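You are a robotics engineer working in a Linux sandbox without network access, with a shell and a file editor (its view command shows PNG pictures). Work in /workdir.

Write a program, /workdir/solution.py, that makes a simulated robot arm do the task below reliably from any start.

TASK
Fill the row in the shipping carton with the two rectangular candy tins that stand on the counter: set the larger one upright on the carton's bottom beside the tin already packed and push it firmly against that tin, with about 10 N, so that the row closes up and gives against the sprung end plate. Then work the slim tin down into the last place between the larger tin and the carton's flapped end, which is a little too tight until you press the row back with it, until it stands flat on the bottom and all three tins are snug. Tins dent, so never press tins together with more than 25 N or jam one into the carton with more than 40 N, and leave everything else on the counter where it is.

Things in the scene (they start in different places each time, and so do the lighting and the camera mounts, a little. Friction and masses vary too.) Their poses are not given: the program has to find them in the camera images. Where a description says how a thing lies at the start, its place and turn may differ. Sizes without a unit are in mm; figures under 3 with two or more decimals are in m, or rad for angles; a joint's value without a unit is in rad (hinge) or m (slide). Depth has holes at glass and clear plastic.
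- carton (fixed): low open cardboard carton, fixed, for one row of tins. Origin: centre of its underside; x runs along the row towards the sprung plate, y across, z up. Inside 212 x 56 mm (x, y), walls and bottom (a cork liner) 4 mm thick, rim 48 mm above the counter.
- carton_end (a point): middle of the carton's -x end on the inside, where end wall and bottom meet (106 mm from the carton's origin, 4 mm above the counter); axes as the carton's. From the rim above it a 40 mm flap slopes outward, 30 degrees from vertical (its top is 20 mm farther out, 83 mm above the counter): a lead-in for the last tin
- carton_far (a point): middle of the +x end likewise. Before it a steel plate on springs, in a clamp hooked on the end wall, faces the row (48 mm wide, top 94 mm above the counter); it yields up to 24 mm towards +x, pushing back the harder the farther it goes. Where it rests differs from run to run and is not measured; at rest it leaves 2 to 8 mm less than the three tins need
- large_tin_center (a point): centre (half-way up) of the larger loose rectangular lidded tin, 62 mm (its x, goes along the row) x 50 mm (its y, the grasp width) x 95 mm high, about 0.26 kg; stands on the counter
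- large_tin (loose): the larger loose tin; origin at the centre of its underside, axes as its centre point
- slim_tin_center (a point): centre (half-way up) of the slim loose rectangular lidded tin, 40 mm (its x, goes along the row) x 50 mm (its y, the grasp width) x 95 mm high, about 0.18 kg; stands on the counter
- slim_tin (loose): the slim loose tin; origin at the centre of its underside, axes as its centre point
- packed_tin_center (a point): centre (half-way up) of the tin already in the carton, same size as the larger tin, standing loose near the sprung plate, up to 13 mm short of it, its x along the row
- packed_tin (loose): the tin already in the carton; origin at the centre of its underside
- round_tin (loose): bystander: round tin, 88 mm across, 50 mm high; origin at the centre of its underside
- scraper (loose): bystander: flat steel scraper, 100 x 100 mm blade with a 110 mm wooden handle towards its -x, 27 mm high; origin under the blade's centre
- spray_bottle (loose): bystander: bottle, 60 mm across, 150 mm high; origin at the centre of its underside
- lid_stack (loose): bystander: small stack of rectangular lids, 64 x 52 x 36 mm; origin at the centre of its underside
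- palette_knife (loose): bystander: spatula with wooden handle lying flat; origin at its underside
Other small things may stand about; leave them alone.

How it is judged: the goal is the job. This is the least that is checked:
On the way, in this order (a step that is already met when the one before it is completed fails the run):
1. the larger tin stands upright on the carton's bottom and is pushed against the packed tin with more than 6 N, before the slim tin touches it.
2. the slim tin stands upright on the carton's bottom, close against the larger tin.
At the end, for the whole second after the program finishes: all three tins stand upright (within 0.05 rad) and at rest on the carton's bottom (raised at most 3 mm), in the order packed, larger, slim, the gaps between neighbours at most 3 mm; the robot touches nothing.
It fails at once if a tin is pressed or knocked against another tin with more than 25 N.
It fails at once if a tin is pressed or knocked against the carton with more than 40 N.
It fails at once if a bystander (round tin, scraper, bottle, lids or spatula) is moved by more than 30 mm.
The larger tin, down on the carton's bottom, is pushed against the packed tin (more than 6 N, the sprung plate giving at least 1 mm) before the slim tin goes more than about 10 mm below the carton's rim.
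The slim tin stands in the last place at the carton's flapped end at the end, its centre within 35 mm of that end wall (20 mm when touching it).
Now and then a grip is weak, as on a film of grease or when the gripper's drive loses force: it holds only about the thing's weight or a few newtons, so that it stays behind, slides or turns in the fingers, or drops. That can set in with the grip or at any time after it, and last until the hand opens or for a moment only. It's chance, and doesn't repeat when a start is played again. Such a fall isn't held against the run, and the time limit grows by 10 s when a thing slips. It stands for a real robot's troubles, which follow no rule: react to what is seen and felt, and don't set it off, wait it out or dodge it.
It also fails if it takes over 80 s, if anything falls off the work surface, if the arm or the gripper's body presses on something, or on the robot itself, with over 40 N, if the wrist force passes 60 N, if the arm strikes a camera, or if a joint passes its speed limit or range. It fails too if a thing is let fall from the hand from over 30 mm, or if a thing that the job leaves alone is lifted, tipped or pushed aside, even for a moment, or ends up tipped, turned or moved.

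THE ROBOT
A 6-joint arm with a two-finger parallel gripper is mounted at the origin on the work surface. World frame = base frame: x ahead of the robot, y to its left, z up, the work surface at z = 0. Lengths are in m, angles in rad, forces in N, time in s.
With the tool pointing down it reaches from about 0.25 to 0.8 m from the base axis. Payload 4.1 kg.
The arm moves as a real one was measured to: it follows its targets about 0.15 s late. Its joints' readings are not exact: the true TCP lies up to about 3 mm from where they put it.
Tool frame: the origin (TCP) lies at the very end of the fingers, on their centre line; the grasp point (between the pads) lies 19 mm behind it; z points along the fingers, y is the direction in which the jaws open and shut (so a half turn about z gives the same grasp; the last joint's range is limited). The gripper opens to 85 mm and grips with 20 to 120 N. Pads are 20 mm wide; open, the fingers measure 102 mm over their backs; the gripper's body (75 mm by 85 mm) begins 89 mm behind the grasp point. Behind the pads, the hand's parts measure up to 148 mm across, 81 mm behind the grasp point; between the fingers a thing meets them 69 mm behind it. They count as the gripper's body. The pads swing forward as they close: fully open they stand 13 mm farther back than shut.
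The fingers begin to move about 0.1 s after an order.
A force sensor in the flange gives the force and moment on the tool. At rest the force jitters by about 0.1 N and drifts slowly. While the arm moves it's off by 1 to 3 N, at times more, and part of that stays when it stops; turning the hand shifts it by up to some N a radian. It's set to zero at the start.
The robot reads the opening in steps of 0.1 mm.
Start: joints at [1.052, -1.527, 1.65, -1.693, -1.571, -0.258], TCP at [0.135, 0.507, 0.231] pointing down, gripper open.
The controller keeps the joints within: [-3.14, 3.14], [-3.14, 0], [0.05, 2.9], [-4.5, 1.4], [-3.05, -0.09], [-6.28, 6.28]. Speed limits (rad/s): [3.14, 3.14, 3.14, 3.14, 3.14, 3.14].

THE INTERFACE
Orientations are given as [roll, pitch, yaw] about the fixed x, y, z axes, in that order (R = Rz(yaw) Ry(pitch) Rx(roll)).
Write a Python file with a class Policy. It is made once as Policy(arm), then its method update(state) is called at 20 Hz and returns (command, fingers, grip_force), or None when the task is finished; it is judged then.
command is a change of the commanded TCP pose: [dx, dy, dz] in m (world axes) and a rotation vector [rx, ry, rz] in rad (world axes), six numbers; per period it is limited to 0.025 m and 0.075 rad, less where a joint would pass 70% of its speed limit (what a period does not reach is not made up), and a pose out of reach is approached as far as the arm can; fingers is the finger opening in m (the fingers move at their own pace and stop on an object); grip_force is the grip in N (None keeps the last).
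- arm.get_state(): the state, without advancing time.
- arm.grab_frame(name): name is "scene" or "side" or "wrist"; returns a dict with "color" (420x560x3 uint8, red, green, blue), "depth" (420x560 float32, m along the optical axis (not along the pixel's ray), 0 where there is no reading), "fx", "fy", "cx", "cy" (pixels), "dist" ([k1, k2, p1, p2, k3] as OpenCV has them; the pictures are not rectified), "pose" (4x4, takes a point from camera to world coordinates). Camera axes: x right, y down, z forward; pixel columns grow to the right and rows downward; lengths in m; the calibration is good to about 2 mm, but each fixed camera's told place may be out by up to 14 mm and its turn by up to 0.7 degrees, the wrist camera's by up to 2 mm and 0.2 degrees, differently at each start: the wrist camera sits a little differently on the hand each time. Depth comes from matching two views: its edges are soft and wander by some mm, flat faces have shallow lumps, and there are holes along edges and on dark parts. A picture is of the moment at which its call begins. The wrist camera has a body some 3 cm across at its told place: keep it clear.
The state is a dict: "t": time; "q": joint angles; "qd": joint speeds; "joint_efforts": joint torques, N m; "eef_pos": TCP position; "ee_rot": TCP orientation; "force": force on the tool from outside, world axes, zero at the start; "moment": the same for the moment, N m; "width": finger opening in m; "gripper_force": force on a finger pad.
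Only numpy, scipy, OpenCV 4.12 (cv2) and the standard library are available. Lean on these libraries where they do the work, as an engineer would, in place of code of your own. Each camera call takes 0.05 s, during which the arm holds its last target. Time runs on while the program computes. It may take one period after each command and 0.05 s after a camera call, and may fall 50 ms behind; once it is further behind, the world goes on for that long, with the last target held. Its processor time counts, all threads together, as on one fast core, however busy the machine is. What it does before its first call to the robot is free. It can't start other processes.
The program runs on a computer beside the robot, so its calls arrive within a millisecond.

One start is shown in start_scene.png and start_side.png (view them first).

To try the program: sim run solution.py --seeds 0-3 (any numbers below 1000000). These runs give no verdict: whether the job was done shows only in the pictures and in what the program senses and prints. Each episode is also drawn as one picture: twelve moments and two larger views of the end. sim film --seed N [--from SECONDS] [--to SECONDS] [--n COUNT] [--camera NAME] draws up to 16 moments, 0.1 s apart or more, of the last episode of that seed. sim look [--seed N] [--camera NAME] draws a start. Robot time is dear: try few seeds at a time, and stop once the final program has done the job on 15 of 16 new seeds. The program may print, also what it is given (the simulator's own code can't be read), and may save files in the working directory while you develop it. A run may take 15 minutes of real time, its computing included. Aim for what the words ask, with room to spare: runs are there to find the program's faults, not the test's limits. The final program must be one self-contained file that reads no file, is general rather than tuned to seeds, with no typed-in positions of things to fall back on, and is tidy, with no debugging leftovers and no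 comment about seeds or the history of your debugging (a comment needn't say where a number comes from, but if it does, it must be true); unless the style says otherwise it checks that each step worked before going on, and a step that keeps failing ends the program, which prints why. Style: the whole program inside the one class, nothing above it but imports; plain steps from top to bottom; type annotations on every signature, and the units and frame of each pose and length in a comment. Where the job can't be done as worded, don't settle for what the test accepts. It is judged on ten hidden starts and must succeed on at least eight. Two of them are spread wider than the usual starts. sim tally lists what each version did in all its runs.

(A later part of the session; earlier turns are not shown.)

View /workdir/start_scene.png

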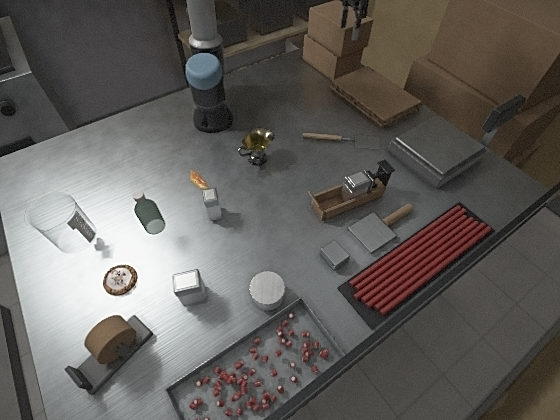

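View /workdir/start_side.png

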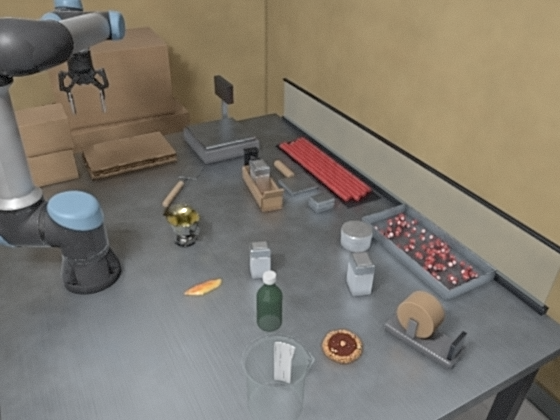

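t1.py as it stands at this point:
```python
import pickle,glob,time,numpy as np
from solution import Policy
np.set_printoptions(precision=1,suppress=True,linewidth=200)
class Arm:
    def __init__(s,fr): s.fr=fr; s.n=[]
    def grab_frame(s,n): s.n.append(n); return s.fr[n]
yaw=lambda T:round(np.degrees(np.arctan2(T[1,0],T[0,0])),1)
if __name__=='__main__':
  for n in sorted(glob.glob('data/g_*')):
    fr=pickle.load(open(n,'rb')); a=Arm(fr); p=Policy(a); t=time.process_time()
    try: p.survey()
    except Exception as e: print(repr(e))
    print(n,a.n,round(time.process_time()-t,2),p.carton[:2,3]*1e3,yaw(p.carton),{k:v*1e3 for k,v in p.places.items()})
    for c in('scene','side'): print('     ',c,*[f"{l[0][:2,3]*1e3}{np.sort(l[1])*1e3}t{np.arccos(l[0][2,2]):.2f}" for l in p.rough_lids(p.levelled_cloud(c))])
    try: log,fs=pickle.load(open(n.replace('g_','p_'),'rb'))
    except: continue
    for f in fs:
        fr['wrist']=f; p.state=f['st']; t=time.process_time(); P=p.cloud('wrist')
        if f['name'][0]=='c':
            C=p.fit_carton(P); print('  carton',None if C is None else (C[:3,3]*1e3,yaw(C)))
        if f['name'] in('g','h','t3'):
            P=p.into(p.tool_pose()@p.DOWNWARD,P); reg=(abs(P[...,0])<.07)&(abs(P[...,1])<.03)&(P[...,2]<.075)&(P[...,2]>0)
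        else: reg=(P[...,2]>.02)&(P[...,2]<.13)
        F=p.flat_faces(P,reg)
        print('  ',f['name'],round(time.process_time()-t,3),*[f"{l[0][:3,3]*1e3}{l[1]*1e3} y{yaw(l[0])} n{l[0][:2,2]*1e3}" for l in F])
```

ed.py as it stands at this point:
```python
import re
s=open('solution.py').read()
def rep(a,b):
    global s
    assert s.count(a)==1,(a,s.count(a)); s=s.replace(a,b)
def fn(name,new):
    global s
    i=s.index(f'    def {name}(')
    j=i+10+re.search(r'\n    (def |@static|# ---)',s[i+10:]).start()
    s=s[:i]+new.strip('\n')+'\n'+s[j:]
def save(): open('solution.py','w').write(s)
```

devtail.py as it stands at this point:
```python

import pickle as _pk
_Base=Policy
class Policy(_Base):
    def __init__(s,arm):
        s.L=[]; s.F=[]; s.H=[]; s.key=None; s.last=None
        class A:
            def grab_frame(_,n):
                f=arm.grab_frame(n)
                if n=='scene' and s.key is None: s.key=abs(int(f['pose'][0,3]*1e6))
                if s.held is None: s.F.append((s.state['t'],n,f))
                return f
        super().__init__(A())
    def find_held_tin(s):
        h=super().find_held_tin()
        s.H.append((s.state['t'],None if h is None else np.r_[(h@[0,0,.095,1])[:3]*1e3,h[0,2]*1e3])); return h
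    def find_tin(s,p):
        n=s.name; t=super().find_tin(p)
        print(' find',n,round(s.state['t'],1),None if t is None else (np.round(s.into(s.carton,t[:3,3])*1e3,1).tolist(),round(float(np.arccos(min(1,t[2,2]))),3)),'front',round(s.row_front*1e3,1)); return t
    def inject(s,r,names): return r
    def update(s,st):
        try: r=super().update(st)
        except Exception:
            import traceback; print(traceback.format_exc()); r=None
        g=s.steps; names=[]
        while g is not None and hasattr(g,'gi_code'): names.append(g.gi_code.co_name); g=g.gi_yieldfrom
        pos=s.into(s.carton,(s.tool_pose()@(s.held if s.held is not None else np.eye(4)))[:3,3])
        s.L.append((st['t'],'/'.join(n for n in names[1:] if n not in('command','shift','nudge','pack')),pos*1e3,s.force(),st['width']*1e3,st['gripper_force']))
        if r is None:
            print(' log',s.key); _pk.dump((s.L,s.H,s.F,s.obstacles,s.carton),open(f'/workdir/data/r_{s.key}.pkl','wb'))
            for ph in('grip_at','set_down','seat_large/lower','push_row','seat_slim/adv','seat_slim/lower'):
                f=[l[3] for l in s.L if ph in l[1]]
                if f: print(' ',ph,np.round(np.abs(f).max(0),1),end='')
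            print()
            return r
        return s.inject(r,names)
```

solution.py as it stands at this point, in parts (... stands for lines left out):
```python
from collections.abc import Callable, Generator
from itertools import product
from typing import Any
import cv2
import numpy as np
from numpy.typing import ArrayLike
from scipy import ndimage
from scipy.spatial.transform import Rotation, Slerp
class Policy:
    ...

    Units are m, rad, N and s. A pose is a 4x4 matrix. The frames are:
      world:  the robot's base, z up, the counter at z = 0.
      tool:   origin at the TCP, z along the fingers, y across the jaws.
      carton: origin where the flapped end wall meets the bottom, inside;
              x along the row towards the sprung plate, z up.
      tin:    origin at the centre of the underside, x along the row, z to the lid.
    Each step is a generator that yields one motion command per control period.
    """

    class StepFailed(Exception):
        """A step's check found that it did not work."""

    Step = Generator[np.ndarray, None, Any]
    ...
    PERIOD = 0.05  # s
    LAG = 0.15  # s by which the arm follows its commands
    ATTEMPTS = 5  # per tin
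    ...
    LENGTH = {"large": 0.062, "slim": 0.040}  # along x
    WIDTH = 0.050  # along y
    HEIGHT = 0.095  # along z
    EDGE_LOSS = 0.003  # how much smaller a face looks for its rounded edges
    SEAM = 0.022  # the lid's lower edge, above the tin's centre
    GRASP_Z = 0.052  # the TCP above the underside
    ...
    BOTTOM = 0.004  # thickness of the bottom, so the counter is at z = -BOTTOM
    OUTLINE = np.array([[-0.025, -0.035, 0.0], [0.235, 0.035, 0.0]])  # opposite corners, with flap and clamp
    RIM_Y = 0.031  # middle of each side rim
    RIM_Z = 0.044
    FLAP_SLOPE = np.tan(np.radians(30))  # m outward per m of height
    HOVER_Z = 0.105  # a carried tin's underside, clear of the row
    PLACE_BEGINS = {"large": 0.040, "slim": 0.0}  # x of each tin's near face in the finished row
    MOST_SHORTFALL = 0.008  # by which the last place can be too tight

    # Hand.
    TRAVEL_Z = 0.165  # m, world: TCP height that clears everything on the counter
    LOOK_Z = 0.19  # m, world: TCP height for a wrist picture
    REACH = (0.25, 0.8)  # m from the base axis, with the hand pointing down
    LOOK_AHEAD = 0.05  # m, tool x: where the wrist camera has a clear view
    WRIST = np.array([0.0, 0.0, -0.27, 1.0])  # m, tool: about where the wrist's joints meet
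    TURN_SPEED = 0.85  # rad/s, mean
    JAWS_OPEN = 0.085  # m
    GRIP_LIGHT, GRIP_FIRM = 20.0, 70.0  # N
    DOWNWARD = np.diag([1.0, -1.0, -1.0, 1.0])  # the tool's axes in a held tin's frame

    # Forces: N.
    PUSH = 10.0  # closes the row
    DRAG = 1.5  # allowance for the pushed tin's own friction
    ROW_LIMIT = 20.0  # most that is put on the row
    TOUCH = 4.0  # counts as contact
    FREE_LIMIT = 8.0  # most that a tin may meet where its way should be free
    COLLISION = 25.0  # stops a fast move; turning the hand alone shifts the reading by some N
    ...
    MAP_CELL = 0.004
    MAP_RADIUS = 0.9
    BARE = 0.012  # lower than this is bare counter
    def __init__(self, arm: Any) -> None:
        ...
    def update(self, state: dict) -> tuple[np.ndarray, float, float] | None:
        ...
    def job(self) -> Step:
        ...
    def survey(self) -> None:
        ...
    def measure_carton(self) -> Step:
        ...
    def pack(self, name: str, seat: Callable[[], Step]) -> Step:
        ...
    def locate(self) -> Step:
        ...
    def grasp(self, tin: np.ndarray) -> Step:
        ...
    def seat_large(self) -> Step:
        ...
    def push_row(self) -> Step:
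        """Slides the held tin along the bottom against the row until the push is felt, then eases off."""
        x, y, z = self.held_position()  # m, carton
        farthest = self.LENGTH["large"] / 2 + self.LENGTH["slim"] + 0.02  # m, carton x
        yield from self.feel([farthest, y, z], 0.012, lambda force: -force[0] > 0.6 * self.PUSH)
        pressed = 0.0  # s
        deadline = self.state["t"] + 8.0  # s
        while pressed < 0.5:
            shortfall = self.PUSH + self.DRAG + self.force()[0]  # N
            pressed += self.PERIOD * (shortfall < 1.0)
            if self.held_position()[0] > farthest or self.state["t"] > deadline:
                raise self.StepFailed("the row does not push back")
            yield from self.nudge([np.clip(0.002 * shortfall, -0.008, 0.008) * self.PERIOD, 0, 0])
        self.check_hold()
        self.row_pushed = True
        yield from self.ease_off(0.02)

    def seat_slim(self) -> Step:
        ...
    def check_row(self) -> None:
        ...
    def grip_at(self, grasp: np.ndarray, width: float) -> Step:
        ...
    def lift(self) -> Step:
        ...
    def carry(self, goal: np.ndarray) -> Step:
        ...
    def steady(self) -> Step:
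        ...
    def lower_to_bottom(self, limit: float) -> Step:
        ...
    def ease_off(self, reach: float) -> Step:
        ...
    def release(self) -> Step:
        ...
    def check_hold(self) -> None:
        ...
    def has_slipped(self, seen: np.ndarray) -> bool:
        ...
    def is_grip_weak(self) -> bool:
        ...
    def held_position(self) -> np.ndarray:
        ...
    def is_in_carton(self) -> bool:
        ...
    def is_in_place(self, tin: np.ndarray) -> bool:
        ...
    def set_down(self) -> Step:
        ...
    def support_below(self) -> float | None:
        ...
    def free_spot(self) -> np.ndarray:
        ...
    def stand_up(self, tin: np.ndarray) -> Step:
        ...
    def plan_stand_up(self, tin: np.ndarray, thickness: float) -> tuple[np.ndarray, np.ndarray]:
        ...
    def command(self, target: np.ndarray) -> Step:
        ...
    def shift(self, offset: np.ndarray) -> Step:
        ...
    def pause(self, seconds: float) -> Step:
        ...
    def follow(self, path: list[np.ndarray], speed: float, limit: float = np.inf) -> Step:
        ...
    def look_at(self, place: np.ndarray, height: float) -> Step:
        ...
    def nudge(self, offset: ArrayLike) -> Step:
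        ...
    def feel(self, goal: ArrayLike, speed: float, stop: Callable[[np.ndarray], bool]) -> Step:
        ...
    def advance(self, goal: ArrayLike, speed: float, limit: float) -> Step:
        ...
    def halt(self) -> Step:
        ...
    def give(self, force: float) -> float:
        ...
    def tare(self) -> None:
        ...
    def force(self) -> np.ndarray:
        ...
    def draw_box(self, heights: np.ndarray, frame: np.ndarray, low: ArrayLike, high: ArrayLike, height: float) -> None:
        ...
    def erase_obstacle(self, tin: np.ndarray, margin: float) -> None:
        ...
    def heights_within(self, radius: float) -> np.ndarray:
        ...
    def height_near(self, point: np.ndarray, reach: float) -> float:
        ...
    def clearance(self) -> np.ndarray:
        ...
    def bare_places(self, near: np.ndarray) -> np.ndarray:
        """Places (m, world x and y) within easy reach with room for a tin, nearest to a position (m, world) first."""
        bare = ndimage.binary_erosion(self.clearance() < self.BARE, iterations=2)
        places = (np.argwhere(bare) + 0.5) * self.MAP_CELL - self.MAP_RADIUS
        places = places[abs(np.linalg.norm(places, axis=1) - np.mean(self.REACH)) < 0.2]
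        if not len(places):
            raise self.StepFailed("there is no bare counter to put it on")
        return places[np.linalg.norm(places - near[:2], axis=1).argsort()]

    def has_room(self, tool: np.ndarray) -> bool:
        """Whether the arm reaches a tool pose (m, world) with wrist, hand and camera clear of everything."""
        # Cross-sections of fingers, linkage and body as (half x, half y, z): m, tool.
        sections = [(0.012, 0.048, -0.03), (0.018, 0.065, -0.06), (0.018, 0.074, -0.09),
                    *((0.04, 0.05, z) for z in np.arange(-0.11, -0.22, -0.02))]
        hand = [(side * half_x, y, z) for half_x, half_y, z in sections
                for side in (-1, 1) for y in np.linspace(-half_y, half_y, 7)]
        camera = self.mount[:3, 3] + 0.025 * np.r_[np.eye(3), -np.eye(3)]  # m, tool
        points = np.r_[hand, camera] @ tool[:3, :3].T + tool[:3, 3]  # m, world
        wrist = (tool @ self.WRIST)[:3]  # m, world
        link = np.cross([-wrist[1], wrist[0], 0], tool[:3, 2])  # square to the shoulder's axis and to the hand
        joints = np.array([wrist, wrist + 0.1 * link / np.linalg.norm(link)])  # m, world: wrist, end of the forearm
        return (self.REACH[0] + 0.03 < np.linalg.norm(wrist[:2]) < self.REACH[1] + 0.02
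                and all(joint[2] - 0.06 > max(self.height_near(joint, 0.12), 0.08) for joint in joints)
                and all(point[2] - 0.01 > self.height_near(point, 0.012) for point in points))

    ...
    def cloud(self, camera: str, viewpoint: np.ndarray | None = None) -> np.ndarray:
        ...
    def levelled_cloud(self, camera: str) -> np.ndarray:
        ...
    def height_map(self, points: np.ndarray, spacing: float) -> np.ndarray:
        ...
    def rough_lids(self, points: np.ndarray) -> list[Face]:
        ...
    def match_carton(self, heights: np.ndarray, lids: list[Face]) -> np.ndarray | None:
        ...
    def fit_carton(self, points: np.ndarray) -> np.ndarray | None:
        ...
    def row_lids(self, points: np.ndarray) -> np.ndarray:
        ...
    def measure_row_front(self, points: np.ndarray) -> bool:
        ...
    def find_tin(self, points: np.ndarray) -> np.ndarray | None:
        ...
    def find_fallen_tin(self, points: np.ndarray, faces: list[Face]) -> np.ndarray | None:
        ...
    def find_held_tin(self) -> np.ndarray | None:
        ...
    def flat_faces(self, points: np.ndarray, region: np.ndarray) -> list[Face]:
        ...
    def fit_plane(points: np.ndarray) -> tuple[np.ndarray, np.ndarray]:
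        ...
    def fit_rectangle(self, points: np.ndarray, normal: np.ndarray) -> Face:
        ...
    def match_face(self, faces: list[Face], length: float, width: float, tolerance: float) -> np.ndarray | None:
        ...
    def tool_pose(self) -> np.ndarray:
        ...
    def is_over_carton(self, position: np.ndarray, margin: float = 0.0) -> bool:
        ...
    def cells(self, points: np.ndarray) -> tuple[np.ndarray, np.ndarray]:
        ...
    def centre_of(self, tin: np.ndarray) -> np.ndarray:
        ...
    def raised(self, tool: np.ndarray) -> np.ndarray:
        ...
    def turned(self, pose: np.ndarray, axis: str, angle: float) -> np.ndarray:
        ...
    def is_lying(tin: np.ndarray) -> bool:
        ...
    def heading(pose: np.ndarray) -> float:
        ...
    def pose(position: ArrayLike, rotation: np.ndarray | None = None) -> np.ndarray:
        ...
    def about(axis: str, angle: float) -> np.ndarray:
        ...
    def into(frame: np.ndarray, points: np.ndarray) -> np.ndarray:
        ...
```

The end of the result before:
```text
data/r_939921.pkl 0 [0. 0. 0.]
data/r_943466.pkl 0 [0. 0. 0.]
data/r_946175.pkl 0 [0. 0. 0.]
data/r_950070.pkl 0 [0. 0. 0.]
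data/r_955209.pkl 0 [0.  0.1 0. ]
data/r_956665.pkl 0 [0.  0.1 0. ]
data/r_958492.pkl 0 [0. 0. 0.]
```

```bash
cd /workdir; sed -i "s/'grip_at','set_down'/'grip_at','carry','set_down'/" devtail.py; cat solution.py devtail.py topple.py > dev2.py; sim run dev2.py --seeds 2; cat solution.py devtail.py > dev.py; sim run dev.py --seeds 6-11
```

```text
seed 2: ran (26.55 s, 0.15 s of it while the program computed)
  peaks (forces smoothed over 0.04 s; joint_speed as a share of its limit): {'wrist_N': 7.15, 'joint_speed': 0.54}
  printed:
     find large 5.2 ([-317.3, -137.4, -3.4], 0.0) front 88.9
     find large 18.4 ([-312.5, -153.0, 25.9], 1.567) front 88.9
    At 18.4 s, large tin: there is no room to stand it up again.
     find large 20.0 ([-311.5, -153.8, 26.3], 1.565) front 88.9
    At 20.0 s, large tin: there is no room to stand it up again.
     find large 21.3 ([-312.0, -153.6, 26.3], 1.566) front 88.9
    At 21.3 s, large tin: there is no room to stand it up again.
     find large 22.6 ([-312.1, -153.7, 26.3], 1.564) front 88.9
    At 22.6 s, large tin: there is no room to stand it up again.
     find large 23.9 ([-311.7, -153.4, 26.4], 1.565) front 88.9
    At 23.9 s, large tin: there is no room to stand it up again.
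     find large 25.2 ([-312.1, -154.1, 26.3], 1.564) front 88.9
    Giving up: the large tin is not in its place after 5 attempts.
     log 956665
      grip_at [2.6 1.6 6.1]
seed 2 drawn, picture: /workdir/pics/film_33_2.png
1 run
seed 6: ran (39.9 s, 0.15 s of it while the program computed)
  peaks (forces smoothed over 0.04 s; joint_speed as a share of its limit): {'wrist_N': 11.6, 'joint_speed': 0.4}
  printed:
     find large 4.8 ([-141.1, -9.2, -3.6], 0.0) front 90.7
     find large 21.7 ([65.7, 1.2, 0.2], 0.0) front 34.7
     find slim 23.2 ([-163.4, -98.1, -3.4], 0.0) front 34.7
     find slim 38.5 ([20.4, 0.5, 0.6], 0.0) front 0.6
    Done: the three tins stand in the row.
     log 943466
      grip_at [1.7 3.9 8.6]  carry [3.1 4.5 4.8]  seat_large/lower [1.  2.6 7.5]  push_row [11.2  3.3  9.8]  seat_slim/adv [12.1  0.7  3.3]  seat_slim/lower [5.6 2.1 4.6]
seed 7: ran (40.23 s, 0.13 s of it while the program computed)
  peaks (forces smoothed over 0.04 s; joint_speed as a share of its limit): {'wrist_N': 11.34, 'joint_speed': 0.42}
  printed:
     find large 4.3 ([-177.5, 38.5, -3.9], 0.0) front 91.4
     find large 20.3 ([65.2, 0.9, 0.2], 0.0) front 34.0
     find slim 23.1 ([-505.4, -110.2, -3.5], 0.0) front 34.0
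     find slim 38.8 ([21.0, 0.7, 0.1], 0.0) front 0.2
    Done: the three tins stand in the row.
     log 932029
      grip_at [ 1.6  1.4 10.5]  carry [2.6 1.4 4.9]  seat_large/lower [1.  2.5 7. ]  push_row [11.5  2.9  8.4]  seat_slim/adv [11.5  1.1  2.5]  seat_slim/lower [5.5 1.4 5. ]
seed 8: ran (44.45 s, 0.15 s of it while the program computed)
  peaks (forces smoothed over 0.04 s; joint_speed as a share of its limit): {'wrist_N': 12.02, 'joint_speed': 0.34}
  printed:
     find large 4.2 ([-138.2, -44.6, -4.0], 0.0) front 91.4
     find large 21.1 ([64.7, 0.3, -0.0], 0.0) front 33.9
     find slim 23.4 ([-344.6, 141.9, -4.2], 0.0) front 33.9
    At 25.9 s, slim tin: the grip has gone weak.
     find slim 28.2 ([-343.8, 141.6, -4.2], 0.0) front 33.9
     find slim 43.0 ([21.4, 0.5, 0.1], 0.0) front 0.7
    Done: the three tins stand in the row.
     log 977830
      grip_at [ 2.   5.3 11. ]  carry [2.  4.4 5. ]  set_down [0.3 0.6 2.8]  seat_large/lower [0.8 1.6 4.9]  push_row [11.3  1.6  6.7]  seat_slim/adv [10.8  0.8  1.9]  seat_slim/lower [5.5 3.  8.8]
seed 9: ran (39.44 s, 0.14 s of it while the program computed)
  peaks (forces smoothed over 0.04 s; joint_speed as a share of its limit): {'wrist_N': 11.72, 'joint_speed': 0.41}
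  printed:
     find large 4.1 ([-124.4, -28.0, -3.9], 0.0) front 91.2
     find large 20.3 ([67.4, 1.3, -0.0], 0.0) front 36.3
     find slim 22.2 ([-289.5, 74.7, -4.0], 0.0) front 36.3
     find slim 38.0 ([21.2, 1.2, 0.3], 0.0) front 1.0
    Done: the three tins stand in the row.
     log 942571
      grip_at [3.  2.1 9.5]  carry [2.3 1.7 4.9]  seat_large/lower [0.6 1.7 5.2]  push_row [11.2  2.3  7.2]  seat_slim/adv [10.1  0.6  1.7]  seat_slim/lower [6.2 2.5 7.5]
seed 10: ran (42.43 s, 0.13 s of it while the program computed)
  peaks (forces smoothed over 0.04 s; joint_speed as a share of its limit): {'wrist_N': 10.67, 'joint_speed': 0.41}
  printed:
     find large 4.5 ([-130.3, -120.0, -3.4], 0.0) front 90.0
     find large 23.2 ([66.5, 0.8, 0.3], 0.0) front 35.3
     find slim 25.0 ([-252.6, 122.3, -3.9], 0.0) front 35.3
     find slim 41.0 ([20.3, 0.7, 0.6], 0.0) front 0.7
    Done: the three tins stand in the row.
     log 942971
      grip_at [2.7 2.  9.6]  carry [2.7 2.7 4.8]  seat_large/lower [0.7 2.2 6.8]  push_row [11.3  2.5  8.5]  seat_slim/adv [10.   0.8  2.3]  seat_slim/lower [5.2 2.7 7.7]
seed 11: ran (42.48 s, 0.18 s of it while the program computed)
  peaks (forces smoothed over 0.04 s; joint_speed as a share of its limit): {'wrist_N': 11.31, 'joint_speed': 0.42}
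  printed:
     find large 4.7 ([-260.3, 48.2, -3.2], 0.0) front 91.9
     find large 23.0 ([65.4, 0.4, 0.6], 0.0) front 34.7
     find slim 25.2 ([-333.8, -100.7, -2.9], 0.0) front 34.7
     find slim 41.1 ([21.4, 0.7, 0.4], 0.0) front 1.1
    Done: the three tins stand in the row.
     log 933199
      grip_at [1.6 1.9 8.1]  carry [2.1 2.7 4. ]  seat_large/lower [1.4 1.6 6.5]  push_row [11.5  2.2  8.9]  seat_slim/adv [10.1  0.8  1.7]  seat_slim/lower [6.  2.2 6.1]
seed 6 drawn, picture: /workdir/pics/film_39_6.png
seed 7 drawn, picture: /workdir/pics/film_39_7.png
seed 8 drawn, picture: /workdir/pics/film_39_8.png
seed 9 drawn, picture: /workdir/pics/film_39_9.png
seed 10 drawn, picture: /workdir/pics/film_39_10.png
seed 11 drawn, picture: /workdir/pics/film_39_11.png
6 run
```

```bash
cd /workdir; cat > t4.py <<'E'
from t1 import *
L,H,F,O,C=pickle.load(open('data/r_956665.pkl','rb')); w=[f for t,k,f in F if k=='wrist']
p=Policy(Arm({'wrist':w[-1]})); p.carton=C; p.obstacles=O; p.name='large'; p.row_front=.089
p.places={'large':(C@[-.31,-.18,0,1])[:3]}; p.mount=p.pose([.068,0,-.189]); p.target=C@p.DOWNWARD
tin=p.find_tin(p.cloud('wrist'))
if tin[2,0]<0: tin=p.turned(tin,'z',np.pi)
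np.set_printoptions(precision=3)
print(tin)
for lean in np.radians([45,35,25,15,5]):
    g=p.turned(tin@p.pose([.017,0,.055]),'y',np.pi/2-lean)@p.DOWNWARD@p.pose([0,0,.019]); wr=g@p.WRIST
    print(lean,p.has_room(g),wr,np.hypot(*wr[:2]),p.height_near(wr[:3],.12))
# how often is there a plan, over the area where a tin could fall
rng=np.random.default_rng(0); ok=n=0; tm=0
B=p.bare_places(np.array([.5,-.15,0])); B=B[(abs(B[:,0]-.5)<.13)&(abs(B[:,1]+.12)<.22)]
for i in range(100):
    T=p.pose([*B[rng.integers(len(B))],.031],p.about('z',rng.uniform(0,6.28))@p.about('y',-np.pi/2))@p.pose([0,0,-.047])
    t=time.process_time()
    try: p.plan_stand_up(T,.062); ok+=1
    except p.StepFailed: pass
    tm=max(tm,time.process_time()-t)
print(ok,tm)
E
OMP_NUM_THREADS=1 python3 t4.py
```

```text
[[-0.006 -0.014  1.     0.61 ]
 [ 0.004 -1.    -0.014 -0.303]
 [ 1.     0.004  0.006  0.032]
 [ 0.     0.     0.     1.   ]]
0.7853981633974483 False [ 0.841 -0.305  0.228  1.   ] 0.8945636108379759 0.037367325
0.6108652381980153 False [ 0.807 -0.305  0.255  1.   ] 0.8627705865520869 0.05329313
0.4363323129985824 False [ 0.769 -0.304  0.277  1.   ] 0.8270836534006656 0.053323355
0.2617993877991494 True [ 0.728 -0.304  0.292  1.   ] 0.7886746763440141 0.053903006
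0.08726646259971647 True [ 0.685 -0.303  0.299  1.   ] 0.748802139042459 0.18637173
90 0.09202054000000004
```

```bash
cd /workdir; python3 - <<'E'
from ed import *
rep("[0.0, 0.0, -0.27, 1.0]","[0.0, 0.0, -0.308, 1.0]")
rep("(self.REACH[0] + 0.03 < np.linalg.norm(wrist[:2]) < self.REACH[1] + 0.02","(self.FOREARM_REACH[0] < np.linalg.norm(joints[1, :2]) < self.FOREARM_REACH[1]")
rep("    REACH = (0.25, 0.8)  # m from the base axis, with the hand pointing down","    EASY_REACH = (0.33, 0.72)  # m from the base axis: where a tin may be put down\n    FOREARM_REACH = (0.2, 0.76)  # m from the base axis: where the forearm's end can go")
rep('''        places = places[abs(np.linalg.norm(places, axis=1) - np.mean(self.REACH)) < 0.2]
''','''        radii = np.linalg.norm(places, axis=1)  # m
        places = places[(radii > self.EASY_REACH[0]) & (radii < self.EASY_REACH[1])]
''')
save()
E
python3 t4.py | tail -6; cat solution.py devtail.py topple.py > dev2.py; sim run dev2.py --seeds 2; sed -n 240,590p solution.py; awk 'length>120{print FILENAME": "FNR}' solution.py
```

```text
0.7853981633974483 False [ 0.867 -0.306  0.255  1.   ] 0.9197839891944007 0.037367325
0.6108652381980153 False [ 0.829 -0.305  0.287  1.   ] 0.8830625408737165 0.051814083
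0.4363323129985824 True [ 0.785 -0.304  0.312  1.   ] 0.8418578395874309 0.053323355
0.2617993877991494 True [ 0.737 -0.304  0.329  1.   ] 0.7975352707812247 0.053903006
0.08726646259971647 True [ 0.688 -0.303  0.337  1.   ] 0.7515644949111252 0.18637173
85 0.09065557999999996
seed 2: ran (70.93 s, 0.17 s of it while the program computed)
  peaks (forces smoothed over 0.04 s; joint_speed as a share of its limit): {'wrist_N': 10.97, 'joint_speed': 0.58}
  printed:
     find large 5.1 ([-317.3, -138.4, -3.4], 0.0) front 89.3
     find large 18.9 ([-311.4, -155.0, 25.9], 1.567) front 89.3
     find large 35.3 ([-243.7, -84.0, -3.7], 0.0) front 89.3
     find large 52.3 ([67.6, 0.2, 0.1], 0.0) front 36.4
     find slim 54.0 ([-255.8, 66.1, -4.0], 0.0) front 36.4
     find slim 69.5 ([20.8, 0.6, 0.1], 0.0) front 0.2
    Done: the three tins stand in the row.
     log 956665
      grip_at [2.8 4.4 9.8]  carry [2.2 1.6 5.3]  seat_large/lower [0.8 1.7 4.3]  push_row [11.5  2.1  6.4]  seat_slim/adv [9.8 0.7 2.9]  seat_slim/lower [4.8 3.3 9.3]
seed 2 drawn, picture: /workdir/pics/film_40_2.png
1 run
            yield from self.advance([half + 0.002, 0, self.RIM_Z - 0.015], 0.03, self.ROW_LIMIT)
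        yield from self.lower_to_bottom(self.ROW_LIMIT)
        yield from self.ease_off(0.003)

    def check_row(self) -> None:
        """Checks that the lids form one level, unbroken row from the flapped end to the packed tin."""
        packed_begins = sum(self.LENGTH.values())  # m, carton x
        for _ in range(3):
            lids = self.row_lids(self.cloud("wrist"))  # m, carton x
            if lids.size and lids[0] < 0.015 and lids[-1] > packed_begins + 0.02 and np.diff(lids).max() < 0.004:
                return
        raise self.StepFailed("the finished row does not look level and closed")

    # ------------------------------------------------------------ handling a tin

    def grip_at(self, grasp: np.ndarray, width: float) -> Step:
        """Moves in along the fingers to a tool pose (m, world) and closes on a width (m), gently at first."""
        before = grasp @ self.pose([0, 0, -0.065])  # m, world
        self.jaws = width + 0.018
        yield from self.follow([self.raised(before)], 0.25)
        self.tare()
        yield from self.follow([before, grasp], 0.12, self.COLLISION)
        yield from self.pause(0.2)
        self.tare()
        for opening in np.arange(width + 0.008, width - 0.005, -0.001):  # m
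            self.jaws = float(opening)
            across = self.target[:3, 1]  # the hand centres itself on a tin that cannot move
            yield from self.shift(across * self.give((self.state["force"] - self.force_zero) @ across))
        self.jaws, self.grip = width - 0.02, self.GRIP_FIRM
        yield from self.pause(0.3)
        if abs(self.state["width"] - width) > 0.006:
            raise self.StepFailed("the fingers did not close on it squarely")

    def lift(self) -> Step:
        """Lifts the held tin a little and checks that it came along."""
        yield from self.follow([self.pose([0, 0, 0.012]) @ self.target], 0.04, self.COLLISION)
        self.check_hold()

    def carry(self, goal: np.ndarray) -> Step:
        """Takes the held tin to a pose (m, world), no higher than what lies between demands."""
        start = self.target @ self.held  # m, world
        distance = np.linalg.norm(goal[:2, 3] - start[:2, 3])  # m
        shares = np.linspace(0, 1, int(distance / 0.01) + 2)
        line = start[:3, 3] + shares[:, None] * (goal[:3, 3] - start[:3, 3])  # m, world
        needed = np.maximum.accumulate(np.maximum(self.clearance()[self.cells(line)] + 0.018, start[2, 3]))
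        ramp = shares * distance  # m: climbs start early, at 45 degrees
        line[:, 2] = np.maximum.accumulate((needed - ramp)[::-1])[::-1] + ramp
        turns = Slerp([0, 1], Rotation.from_matrix([start[:3, :3], goal[:3, :3]]))(shares).as_matrix()
        path = [*map(self.pose, line, turns), goal]  # tin poses: m, world
        yield from self.follow([tin @ np.linalg.inv(self.held) for tin in path], 0.17, self.COLLISION)
        yield from self.steady()

    def steady(self) -> Step:
        """Lets the arm come to rest with the tin hanging free, and zeroes the force."""
        yield from self.pause(0.3)
        self.check_hold()
        self.tare()

    def lower_to_bottom(self, limit: float) -> Step:
        """Lowers the held tin inside the carton, against at most a limit (N), until the bottom is felt."""
        x, y, z = self.held_position()  # m, carton
        yield from self.advance([x, y, min(z, 0.003)], 0.04, limit)
        yield from self.pause(0.15)
        sliding = max(self.force()[2], 0.0)  # N
        x, y, _ = self.held_position()
        if not (yield from self.feel([x, y, -0.005], 0.004, lambda force: force[2] > sliding + self.TOUCH)):
            raise self.StepFailed("the carton's bottom was not felt")

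    def ease_off(self, reach: float) -> Step:
        """Backs away from the row, by at most a reach (m), until it no longer presses on the hand."""
        yield from self.feel(self.held_position() - [reach, 0, 0], 0.012, lambda force: -force[0] < 2.0)

    def release(self) -> Step:
        """Opens the fingers, if they are gripping, and withdraws the hand."""
        if self.grip == self.GRIP_FIRM:
            self.places[self.name] = self.tool_pose()[:3, 3]
            self.held, self.grip = None, self.GRIP_LIGHT
            gripped = max(self.state["width"], self.jaws + 0.017)  # m
            for extra in (0.001, 0.002, 0.003, 0.004, 0.006, 0.01, 0.02):  # m
                self.jaws = min(gripped + extra, self.JAWS_OPEN)
                yield from self.pause(self.PERIOD)
            yield from self.pause(0.15)
        yield from self.follow([self.target @ self.pose([0, 0, -0.06])], 0.12)

    def check_hold(self) -> None:
        """Looks at the held tin, and fails the step if it has moved in the fingers."""
        seen = self.find_held_tin()  # m, tool
        if seen is None or self.has_slipped(seen):
            seen = self.find_held_tin()  # one poor picture does not count
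        self.next_glance = self.state["t"] + 0.4
        if seen is None and self.grip_trusted:
            raise self.StepFailed("it no longer shows between the fingers")
        if seen is not None and self.has_slipped(seen):
            self.held = seen
            raise self.StepFailed("it slipped in the fingers")

    def has_slipped(self, seen: np.ndarray) -> bool:
        """Whether the held tin's pose as now seen (m, tool) differs from the one worked with."""
        change = np.linalg.inv(self.held) @ seen  # m, tin
        lid = np.array([0, 0, self.HEIGHT, 1])  # m, tin
        return np.linalg.norm(change @ lid - lid) > 0.003 or change[2, 2] < np.cos(0.04)

    def is_grip_weak(self) -> bool:
        return self.state["gripper_force"] < 0.65 * self.grip

    def held_position(self) -> np.ndarray:
        """Where the held tin's underside is commanded to be: m, carton."""
        return self.into(self.carton, (self.target @ self.held)[:3, 3])

    def is_in_carton(self) -> bool:
        """Whether the held tin is already upright between the carton's walls."""
        tin = self.target @ self.held  # m, world
        return self.is_over_carton(tin[:3, 3]) and tin[2, 3] < self.RIM_Z and tin[2, 2] > np.cos(0.06)

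    def is_in_place(self, tin: np.ndarray) -> bool:
        """Whether the tin (pose: m, world) stands upright on the bottom in its place in the row."""
        x, y, z = self.into(self.carton, tin[:3, 3])  # m, carton
        place = self.PLACE_BEGINS[self.name] + self.LENGTH[self.name] / 2  # m, carton x
        return abs(x - place) < 0.014 and abs(y) < 0.008 and abs(z) < 0.0018 and tin[2, 2] > np.cos(0.04)

    # ----------------------------------------------------- after a slip or a fall

    def set_down(self) -> Step:
        """Puts a tin that is still in the hand on something firm, so that it can be gripped afresh."""
        self.grip_trusted = False
        for _ in range(15):
            if self.held is None:
                return
            depth = self.held[2, 3]  # m, tool z
            try:
                if self.support_below() is None:
                    yield from self.carry(self.free_spot())
                x, y, z = self.held_position()  # m, carton
                support = self.support_below()  # m, carton z
                near = z if support is None else min(z, support + 0.004)  # m, carton z
                touch = max(self.force()[2], 0.0) + self.TOUCH  # N
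                for goal_z, speed in ((near, 0.04), (-self.BOTTOM - 0.001, 0.008)):  # m, carton; m/s
                    if (yield from self.feel([x, y, goal_z], speed, lambda force: force[2] > touch)):
                        break
                return
            except self.StepFailed:
                if self.held is not None and self.held[2, 3] < depth - 0.002:
                    return  # it rode up in the fingers, so something bears it
        raise self.StepFailed(f"the {self.name} tin cannot be set down safely")

    def support_below(self) -> float | None:
        """The height (m, carton z) at which the held tin would come to rest, or None if that is unsafe."""
        tin = self.target @ self.held  # m, world
        x, y, z = self.held_position()  # m, carton
        half = self.LENGTH[self.name] / 2  # m
        corner = half * abs(tin[2, 0])  # m by which a tilted tin's edge hangs lower
        if not self.is_over_carton(tin[:3, 3]):
            bare = self.clearance()[self.cells(tin[:3, 3])] < self.BARE and tin[2, 2] > np.cos(0.15)
            return corner - self.BOTTOM if bare or z < 0.01 else None
        aligned = abs(y) < 0.003 and abs(tin[:3, 1] @ self.carton[:3, 0]) < 0.03
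        if abs(y) > 0.007 or (z > self.HEIGHT - 0.005 and not (aligned and 0 < x < self.row_front - half)):
            return None
        on_flap = x < half + 0.002 and z > self.RIM_Z
        return corner + (self.RIM_Z + max(half - x, 0) / self.FLAP_SLOPE if on_flap else 0)

    def free_spot(self) -> np.ndarray:
        """The nearest upright pose (m, world) for the held tin a little above bare counter."""
        tin = self.target @ self.held  # m, world
        return self.pose([*self.bare_places(tin[:3, 3])[0], 0.015], self.about("z", self.heading(tin)))

    def stand_up(self, tin: np.ndarray) -> Step:
        """Picks up the fallen tin (pose: m, world) with the hand leaning, and stands it on bare counter."""
        width, thickness = self.WIDTH, self.LENGTH[self.name]  # m: across the jaws, and upward
        if abs(tin[2, 1]) > abs(tin[2, 0]):
            tin, width, thickness = self.turned(tin, "z", np.pi / 2), thickness, width
        if tin[2, 0] < 0:
            tin = self.turned(tin, "z", np.pi)  # its x now points up, and its y across the jaws
        grasp, standing = self.plan_stand_up(tin, thickness)  # tool poses: m, world
        yield from self.grip_at(grasp, width)
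        yield from self.follow([self.pose([0, 0, 0.04]) @ grasp], 0.1, self.COLLISION)
        if abs(self.state["width"] - width) > 0.006 or self.is_grip_weak():
            yield from self.follow([self.pose([0, 0, 0.003]) @ grasp], 0.05, self.COLLISION)
            raise self.StepFailed("the grip on the fallen tin is weak")
        yield from self.follow([self.raised(grasp), self.raised(standing), self.pose([0, 0, 0.02]) @ standing],
                               0.2, self.COLLISION)
        yield from self.pause(0.35)
        self.target = self.tool_pose()
        self.tare()
        yield from self.follow([standing], 0.015, self.FREE_LIMIT)

    def plan_stand_up(self, tin: np.ndarray, thickness: float) -> tuple[np.ndarray, np.ndarray]:
        """Tool poses (m, world) to grip a tin lying x up (m, world), of a thickness (m), and to leave it standing."""
        pads = tin @ self.pose([thickness / 2 - 0.014, 0, 0.055])  # m, world
        for lean in np.radians([45, 35, 25]):  # of the hand from the vertical, towards the lid
            grasp = self.turned(pads, "y", np.pi / 2 - lean) @ self.DOWNWARD @ self.pose([0, 0, 0.019])
            if grasp[:3, 1] @ self.target[:3, 1] < 0:
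                grasp = self.turned(grasp, "z", np.pi)
            if not self.has_room(grasp):
                continue
            for place in self.bare_places(self.centre_of(tin))[:1500:50]:  # m, world
                for swing in (0.0, 0.7, -0.7, 1.4, -1.4):  # rad
                    upright = self.pose([*place, self.carton[2, 3] - 0.002], self.about("z", self.heading(tin) + swing))
                    standing = upright @ np.linalg.inv(tin) @ grasp
                    if self.has_room(standing):
                        return grasp, standing
        raise self.StepFailed("there is no room to stand it up again")

    # ------------------------------------------------------------------- motion

    def command(self, target: np.ndarray) -> Step:
        """Commands a tool pose (m, world) for one period, keeping watch on a held tin."""
        turn = Rotation.from_matrix(target[:3, :3] @ self.target[:3, :3].T).as_rotvec()
        change = np.r_[target[:3, 3] - self.target[:3, 3], turn]
        self.target = target
        yield change
        if self.held is not None and self.state["width"] < self.jaws + 0.008:
            self.held = None
            raise self.StepFailed("it fell out of the fingers")
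        if self.held is not None and self.grip_trusted and self.is_grip_weak():
            raise self.StepFailed("the grip has gone weak")
        if self.held is not None and self.state["t"] >= self.next_glance:
            self.check_hold()

    def shift(self, offset: np.ndarray) -> Step:
        """Moves by an offset (m, world) in one period."""
        yield from self.command(self.pose(offset) @ self.target)

    def pause(self, seconds: float) -> Step:
        for _ in range(round(seconds / self.PERIOD)):
            yield from self.command(self.target)

    def follow(self, path: list[np.ndarray], speed: float, limit: float = np.inf) -> Step:
        """Moves smoothly through tool poses (m, world) at a mean speed (m/s); fails at a force limit (N)."""
        poses = np.array([self.target, *path])
        turns = Rotation.from_matrix(poses[:, :3, :3])
        ends = np.array([poses[:, :, 3], poses @ self.WRIST])  # m, world: the TCP and the wrist
        lengths = np.linalg.norm(np.diff(ends, axis=1), axis=2).max(axis=0)  # m
        angles = (turns[1:] * turns[:-1].inv()).magnitude()  # rad
        times = np.r_[0, np.cumsum(np.hypot(lengths / speed, angles / self.TURN_SPEED) + 1e-6)]  # s
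        shares = np.linspace(0, 1, max(int(times[-1] / self.PERIOD), 5) + 2)[1:]
        moments = times[-1] * shares ** 2 * (3 - 2 * shares)  # s
        positions = np.column_stack([np.interp(moments, times, poses[:, axis, 3]) for axis in range(3)])
        for position, turn in zip(positions, Slerp(times, turns)(moments).as_matrix()):
            yield from self.command(self.pose(position, turn))
            if np.linalg.norm(self.force()) > limit:
                yield from self.halt()
                raise self.StepFailed("the hand ran into something")

    def look_at(self, place: np.ndarray, height: float) -> Step:
        """Takes the empty hand to a height above a place (both m, world); returns the wrist's points (m, world)."""
        position = place[:2] - self.LOOK_AHEAD * self.carton[:2, 0]  # m, world
        view = self.pose([*position, height], self.carton[:3, :3]) @ self.DOWNWARD  # m, world
        yield from self.follow([self.raised(self.target), view], 0.25)
        self.jaws = self.JAWS_OPEN
        yield from self.pause(0.4)
        self.target = self.tool_pose()
        points = self.cloud("wrist")
        points[points[..., 2] > height] = np.nan  # the hand itself
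        self.obstacles = np.fmax(self.obstacles, self.height_map(points, 0.012))
        return points

    def nudge(self, offset: ArrayLike) -> Step:
        """Moves by an offset (m, carton axes) in one period, giving way to the carton's side walls."""
        yield from self.shift(self.carton[:3, :3] @ np.add(offset, [0, self.give(self.force()[1]), 0]))

    def feel(self, goal: ArrayLike, speed: float, stop: Callable[[np.ndarray], bool]) -> Step:
        """Moves the held tin towards a goal (m, carton) at a speed (m/s); returns whether the force stopped it."""
        way = goal - self.held_position()  # m, carton
        periods = int(np.linalg.norm(way) / speed / self.PERIOD) + 1
        for _ in range(periods):
            yield from self.nudge(way / periods)
            if stop(self.force()):
                yield from self.nudge(-way / periods * self.LAG / self.PERIOD)  # takes back what is still under way
                return True
        return False

    def advance(self, goal: ArrayLike, speed: float, limit: float) -> Step:
        """Moves the held tin to a goal (m, carton) at a speed (m/s), and fails at a force limit (N)."""
        if (yield from self.feel(goal, speed, lambda force: np.linalg.norm(force) > limit)):
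            raise self.StepFailed(f"it met more than {limit:.0f} N on its way in")

    def halt(self) -> Step:
        """Takes back the motion that the arm has not yet made."""
        yield from self.shift(np.clip(self.state["eef_pos"] - self.target[:3, 3], -0.024, 0.024))

    def give(self, force: float) -> float:
        """How far (m) to yield in one period to a sideways force (N)."""
        return float(np.clip(2e-5 * (force - np.clip(force, -self.TOUCH, self.TOUCH)), -3e-4, 3e-4))

    def tare(self) -> None:
        self.force_zero = np.array(self.state["force"])

    def force(self) -> np.ndarray:
        """The force on the tool since it was last zeroed: N, carton axes."""
        return (self.state["force"] - self.force_zero) @ self.carton[:3, :3]

    # ---------------------------------------------------------------- obstacles

    def draw_box(self, heights: np.ndarray, frame: np.ndarray, low: ArrayLike, high: ArrayLike, height: float) -> None:
        """Sets a map to a height (m, world) under a box with corners low and high (m) in a frame (pose: m, world)."""
        corners = np.array(list(product(*zip(low, high)))) @ frame[:3, :3].T + frame[:3, 3]  # m, world
        outline = cv2.convexHull(np.column_stack(self.cells(corners)[::-1]).astype(np.int32))
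        cv2.fillConvexPoly(heights, outline, height)

    def erase_obstacle(self, tin: np.ndarray, margin: float) -> None:
        """Takes the tin that is about to be moved (pose: m, world) off the height map, with a margin (m)."""
        size = np.array([self.LENGTH[self.name], self.WIDTH, self.HEIGHT])  # m, tin
        self.draw_box(self.obstacles, tin, size * [-0.5, -0.5, 0] - margin, size * [0.5, 0.5, 1] + margin, 0.0)

    def heights_within(self, radius: float) -> np.ndarray:
        """A map of the highest thing (m, world) within a radius (m) of each cell."""
        heights = cv2.dilate(np.nan_to_num(self.obstacles, nan=-1.0), np.ones((3, 3), np.uint8))
        heights[heights == -1.0] = self.HEIGHT  # unseen, or glass
        carton = np.zeros_like(heights)  # its thin flap can escape the cameras
        self.draw_box(carton, self.carton, *self.OUTLINE, self.BOTTOM + self.HEIGHT)
        size = 2 * round(radius / self.MAP_CELL) + 1  # cells
        return cv2.dilate(np.maximum(heights, carton), cv2.getStructuringElement(cv2.MORPH_ELLIPSE, (size, size)))

    def height_near(self, point: np.ndarray, reach: float) -> float:
        """The highest thing (m, world) in the square that extends by a reach (m) round a point (m, world)."""
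        (top, bottom), (left, right) = self.cells(np.array([point - reach, point + reach]))
        square = self.obstacles[top:bottom + 1, left:right + 1]
        return self.HEIGHT if np.isnan(square).all() else np.nanmax(square)

    def clearance(self) -> np.ndarray:
        """A map of the height (m, world) of a carried tin's underside at which tin and hand clear everything."""
        return np.maximum(self.heights_within(0.06), self.heights_within(0.095) - 0.09)

    def bare_places(self, near: np.ndarray) -> np.ndarray:
        """Places (m, world x and y) within easy reach with room for a tin, nearest to a position (m, world) first."""
        bare = ndimage.binary_erosion(self.clearance() < self.BARE, iterations=2)
        places = (np.argwhere(bare) + 0.5) * self.MAP_CELL - self.MAP_RADIUS
        radii = np.linalg.norm(places, axis=1)  # m
        places = places[(radii > self.EASY_REACH[0]) & (radii < self.EASY_REACH[1])]
        if not len(places):
            raise self.StepFailed("there is no bare counter to put it on")
        return places[np.linalg.norm(places - near[:2], axis=1).argsort()]

    def has_room(self, tool: np.ndarray) -> bool:
        """Whether the arm reaches a tool pose (m, world) with wrist, hand and camera clear of everything."""
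        # Cross-sections of fingers, linkage and body as (half x, half y, z): m, tool.
        sections = [(0.012, 0.048, -0.03), (0.018, 0.065, -0.06), (0.018, 0.074, -0.09),
                    *((0.04, 0.05, z) for z in np.arange(-0.11, -0.22, -0.02))]
        hand = [(side * half_x, y, z) for half_x, half_y, z in sections
                for side in (-1, 1) for y in np.linspace(-half_y, half_y, 7)]
        camera = self.mount[:3, 3] + 0.025 * np.r_[np.eye(3), -np.eye(3)]  # m, tool
        points = np.r_[hand, camera] @ tool[:3, :3].T + tool[:3, 3]  # m, world
        wrist = (tool @ self.WRIST)[:3]  # m, world
        link = np.cross([-wrist[1], wrist[0], 0], tool[:3, 2])  # square to the shoulder's axis and to the hand
        joints = np.array([wrist, wrist + 0.1 * link / np.linalg.norm(link)])  # m, world: wrist, end of the forearm
        return (self.FOREARM_REACH[0] < np.linalg.norm(joints[1, :2]) < self.FOREARM_REACH[1]
                and all(joint[2] - 0.06 > max(self.height_near(joint, 0.12), 0.08) for joint in joints)
                and all(point[2] - 0.01 > self.height_near(point, 0.012) for point in points))

    # --------------------------------------------------------------- perception
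```

```bash
cd /workdir; python3 - <<'E'
from ed import *
fn('feel','''
    def feel(self, goal: ArrayLike, speed: float, resistance: float, limit: float = np.inf) -> Step:
        """Moves the held tin towards a goal (m, carton) at a speed (m/s).

        Returns whether it stopped at a resistance (N) along its way; fails at a limit (N) in any direction.
        """
        way = goal - self.held_position()  # m, carton
        distance = np.linalg.norm(way)  # m
        periods = int(distance / speed / self.PERIOD) + 1
        for _ in range(periods):
            yield from self.nudge(way / periods)
            jammed = np.linalg.norm(self.force()) > limit
            if jammed or -self.force() @ way / max(distance, 1e-6) > resistance:
                yield from self.nudge(-way / periods * self.LAG / self.PERIOD)  # takes back what is still under way
                if jammed:
                    raise self.StepFailed(f"it met more than {limit:.0f} N on its way in")
                return True
        return False
''')
fn('advance','''
    def advance(self, goal: ArrayLike, speed: float, limit: float) -> Step:
        """Moves the held tin all the way to a goal (m, carton) at a speed (m/s), or fails at a force limit (N)."""
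        yield from self.feel(goal, speed, np.inf, limit)
''')
rep("lambda force: -force[0] > 0.6 * self.PUSH","0.6 * self.PUSH")
rep("lambda force: force[2] > sliding + self.TOUCH","sliding + self.TOUCH")
rep("lambda force: -force[0] < 2.0","-self.TOUCH / 2")
rep('''                for goal_z, speed in ((near, 0.04), (-self.BOTTOM - 0.001, 0.008)):  # m, carton; m/s
                    if (yield from self.feel([x, y, goal_z], speed, lambda force: force[2] > touch)):
                        break
''','''                yield from self.feel([x, y, near], 0.04, touch)
                yield from self.feel([x, y, -self.BOTTOM - 0.001], 0.008, touch)
''')
rep('''            depth = self.held[2, 3]  # m, tool z
''','''            depth = (self.held @ pivot)[2]  # m, tool z
''')
rep("self.held[2, 3] < depth - 0.002","(self.held @ pivot)[2] < depth - 0.002")
rep('''        for _ in range(15):
''','''        pivot = np.array([0, 0, self.GRASP_Z + self.PAD_SETBACK, 1])  # m, tin: between the pads
        for _ in range(15):
''')
rep("self.pose([0, 0, 0.019])","self.pose([0, 0, self.PAD_SETBACK])")
rep("    JAWS_OPEN =","    PAD_SETBACK = 0.019  # m, tool: the grasp point behind the TCP\n    JAWS_OPEN =")
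rep("self.grip_trusted = False\n        self.row_pushed = False","self.grip_trusted = False  # no fault has shown since the tin was gripped\n        self.row_pushed = False")
rep('''    Each step is a generator''','''    A number given to a call has the unit and frame that the called method names.
    Each step is a generator''')
save()
E
grep -n lambda solution.py; awk 'length>120{print FNR}' solution.py; md5sum solution.py; sim run solution.py --seeds 100-107
```

```text
5030b510f333f7923761c4256921533e  solution.py
seed 100: ran (41.88 s, 0.17 s of it while the program computed)
  peaks (forces smoothed over 0.04 s; joint_speed as a share of its limit): {'wrist_N': 10.88, 'joint_speed': 0.36}
  printed:
    Done: the three tins stand in the row.
seed 101: ran (39.44 s, 0.14 s of it while the program computed)
  peaks (forces smoothed over 0.04 s; joint_speed as a share of its limit): {'wrist_N': 11.11, 'joint_speed': 0.38}
  printed:
    Done: the three tins stand in the row.
seed 102: ran (39.88 s, 0.17 s of it while the program computed)
  peaks (forces smoothed over 0.04 s; joint_speed as a share of its limit): {'wrist_N': 10.87, 'joint_speed': 0.41}
  printed:
    Done: the three tins stand in the row.
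seed 103: ran (53.22 s, 0.22 s of it while the program computed)
  peaks (forces smoothed over 0.04 s; joint_speed as a share of its limit): {'wrist_N': 11.77, 'joint_speed': 0.4}
  printed:
    At 10.2 s, large tin: the grip has gone weak.
    At 18.2 s, large tin: the grip has gone weak.
    Done: the three tins stand in the row.
seed 104: ran (40.4 s, 0.15 s of it while the program computed)
  peaks (forces smoothed over 0.04 s; joint_speed as a share of its limit): {'wrist_N': 12.58, 'joint_speed': 0.38}
  printed:
    Done: the three tins stand in the row.
seed 105: ran (43.86 s, 0.16 s of it while the program computed)
  peaks (forces smoothed over 0.04 s; joint_speed as a share of its limit): {'wrist_N': 11.0, 'joint_speed': 0.39}
  printed:
    At 25.5 s, slim tin: the grip has gone weak.
    Done: the three tins stand in the row.
seed 106: ran (41.71 s, 0.16 s of it while the program computed)
  peaks (forces smoothed over 0.04 s; joint_speed as a share of its limit): {'wrist_N': 11.18, 'joint_speed': 0.4}
  printed:
    Done: the three tins stand in the row.
seed 107: ran (42.75 s, 0.15 s of it while the program computed)
  peaks (forces smoothed over 0.04 s; joint_speed as a share of its limit): {'wrist_N': 11.08, 'joint_speed': 0.37}
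  printed:
    Done: the three tins stand in the row.
seed 100 drawn, picture: /workdir/pics/film_48_100.png
seed 101 drawn, picture: /workdir/pics/film_48_101.png
seed 102 drawn, picture: /workdir/pics/film_48_102.png
seed 103 drawn, picture: /workdir/pics/film_48_103.png
seed 104 drawn, picture: /workdir/pics/film_48_104.png
seed 105 drawn, picture: /workdir/pics/film_48_105.png
seed 106 drawn, picture: /workdir/pics/film_48_106.png
seed 107 drawn, picture: /workdir/pics/film_48_107.png
8 run
```

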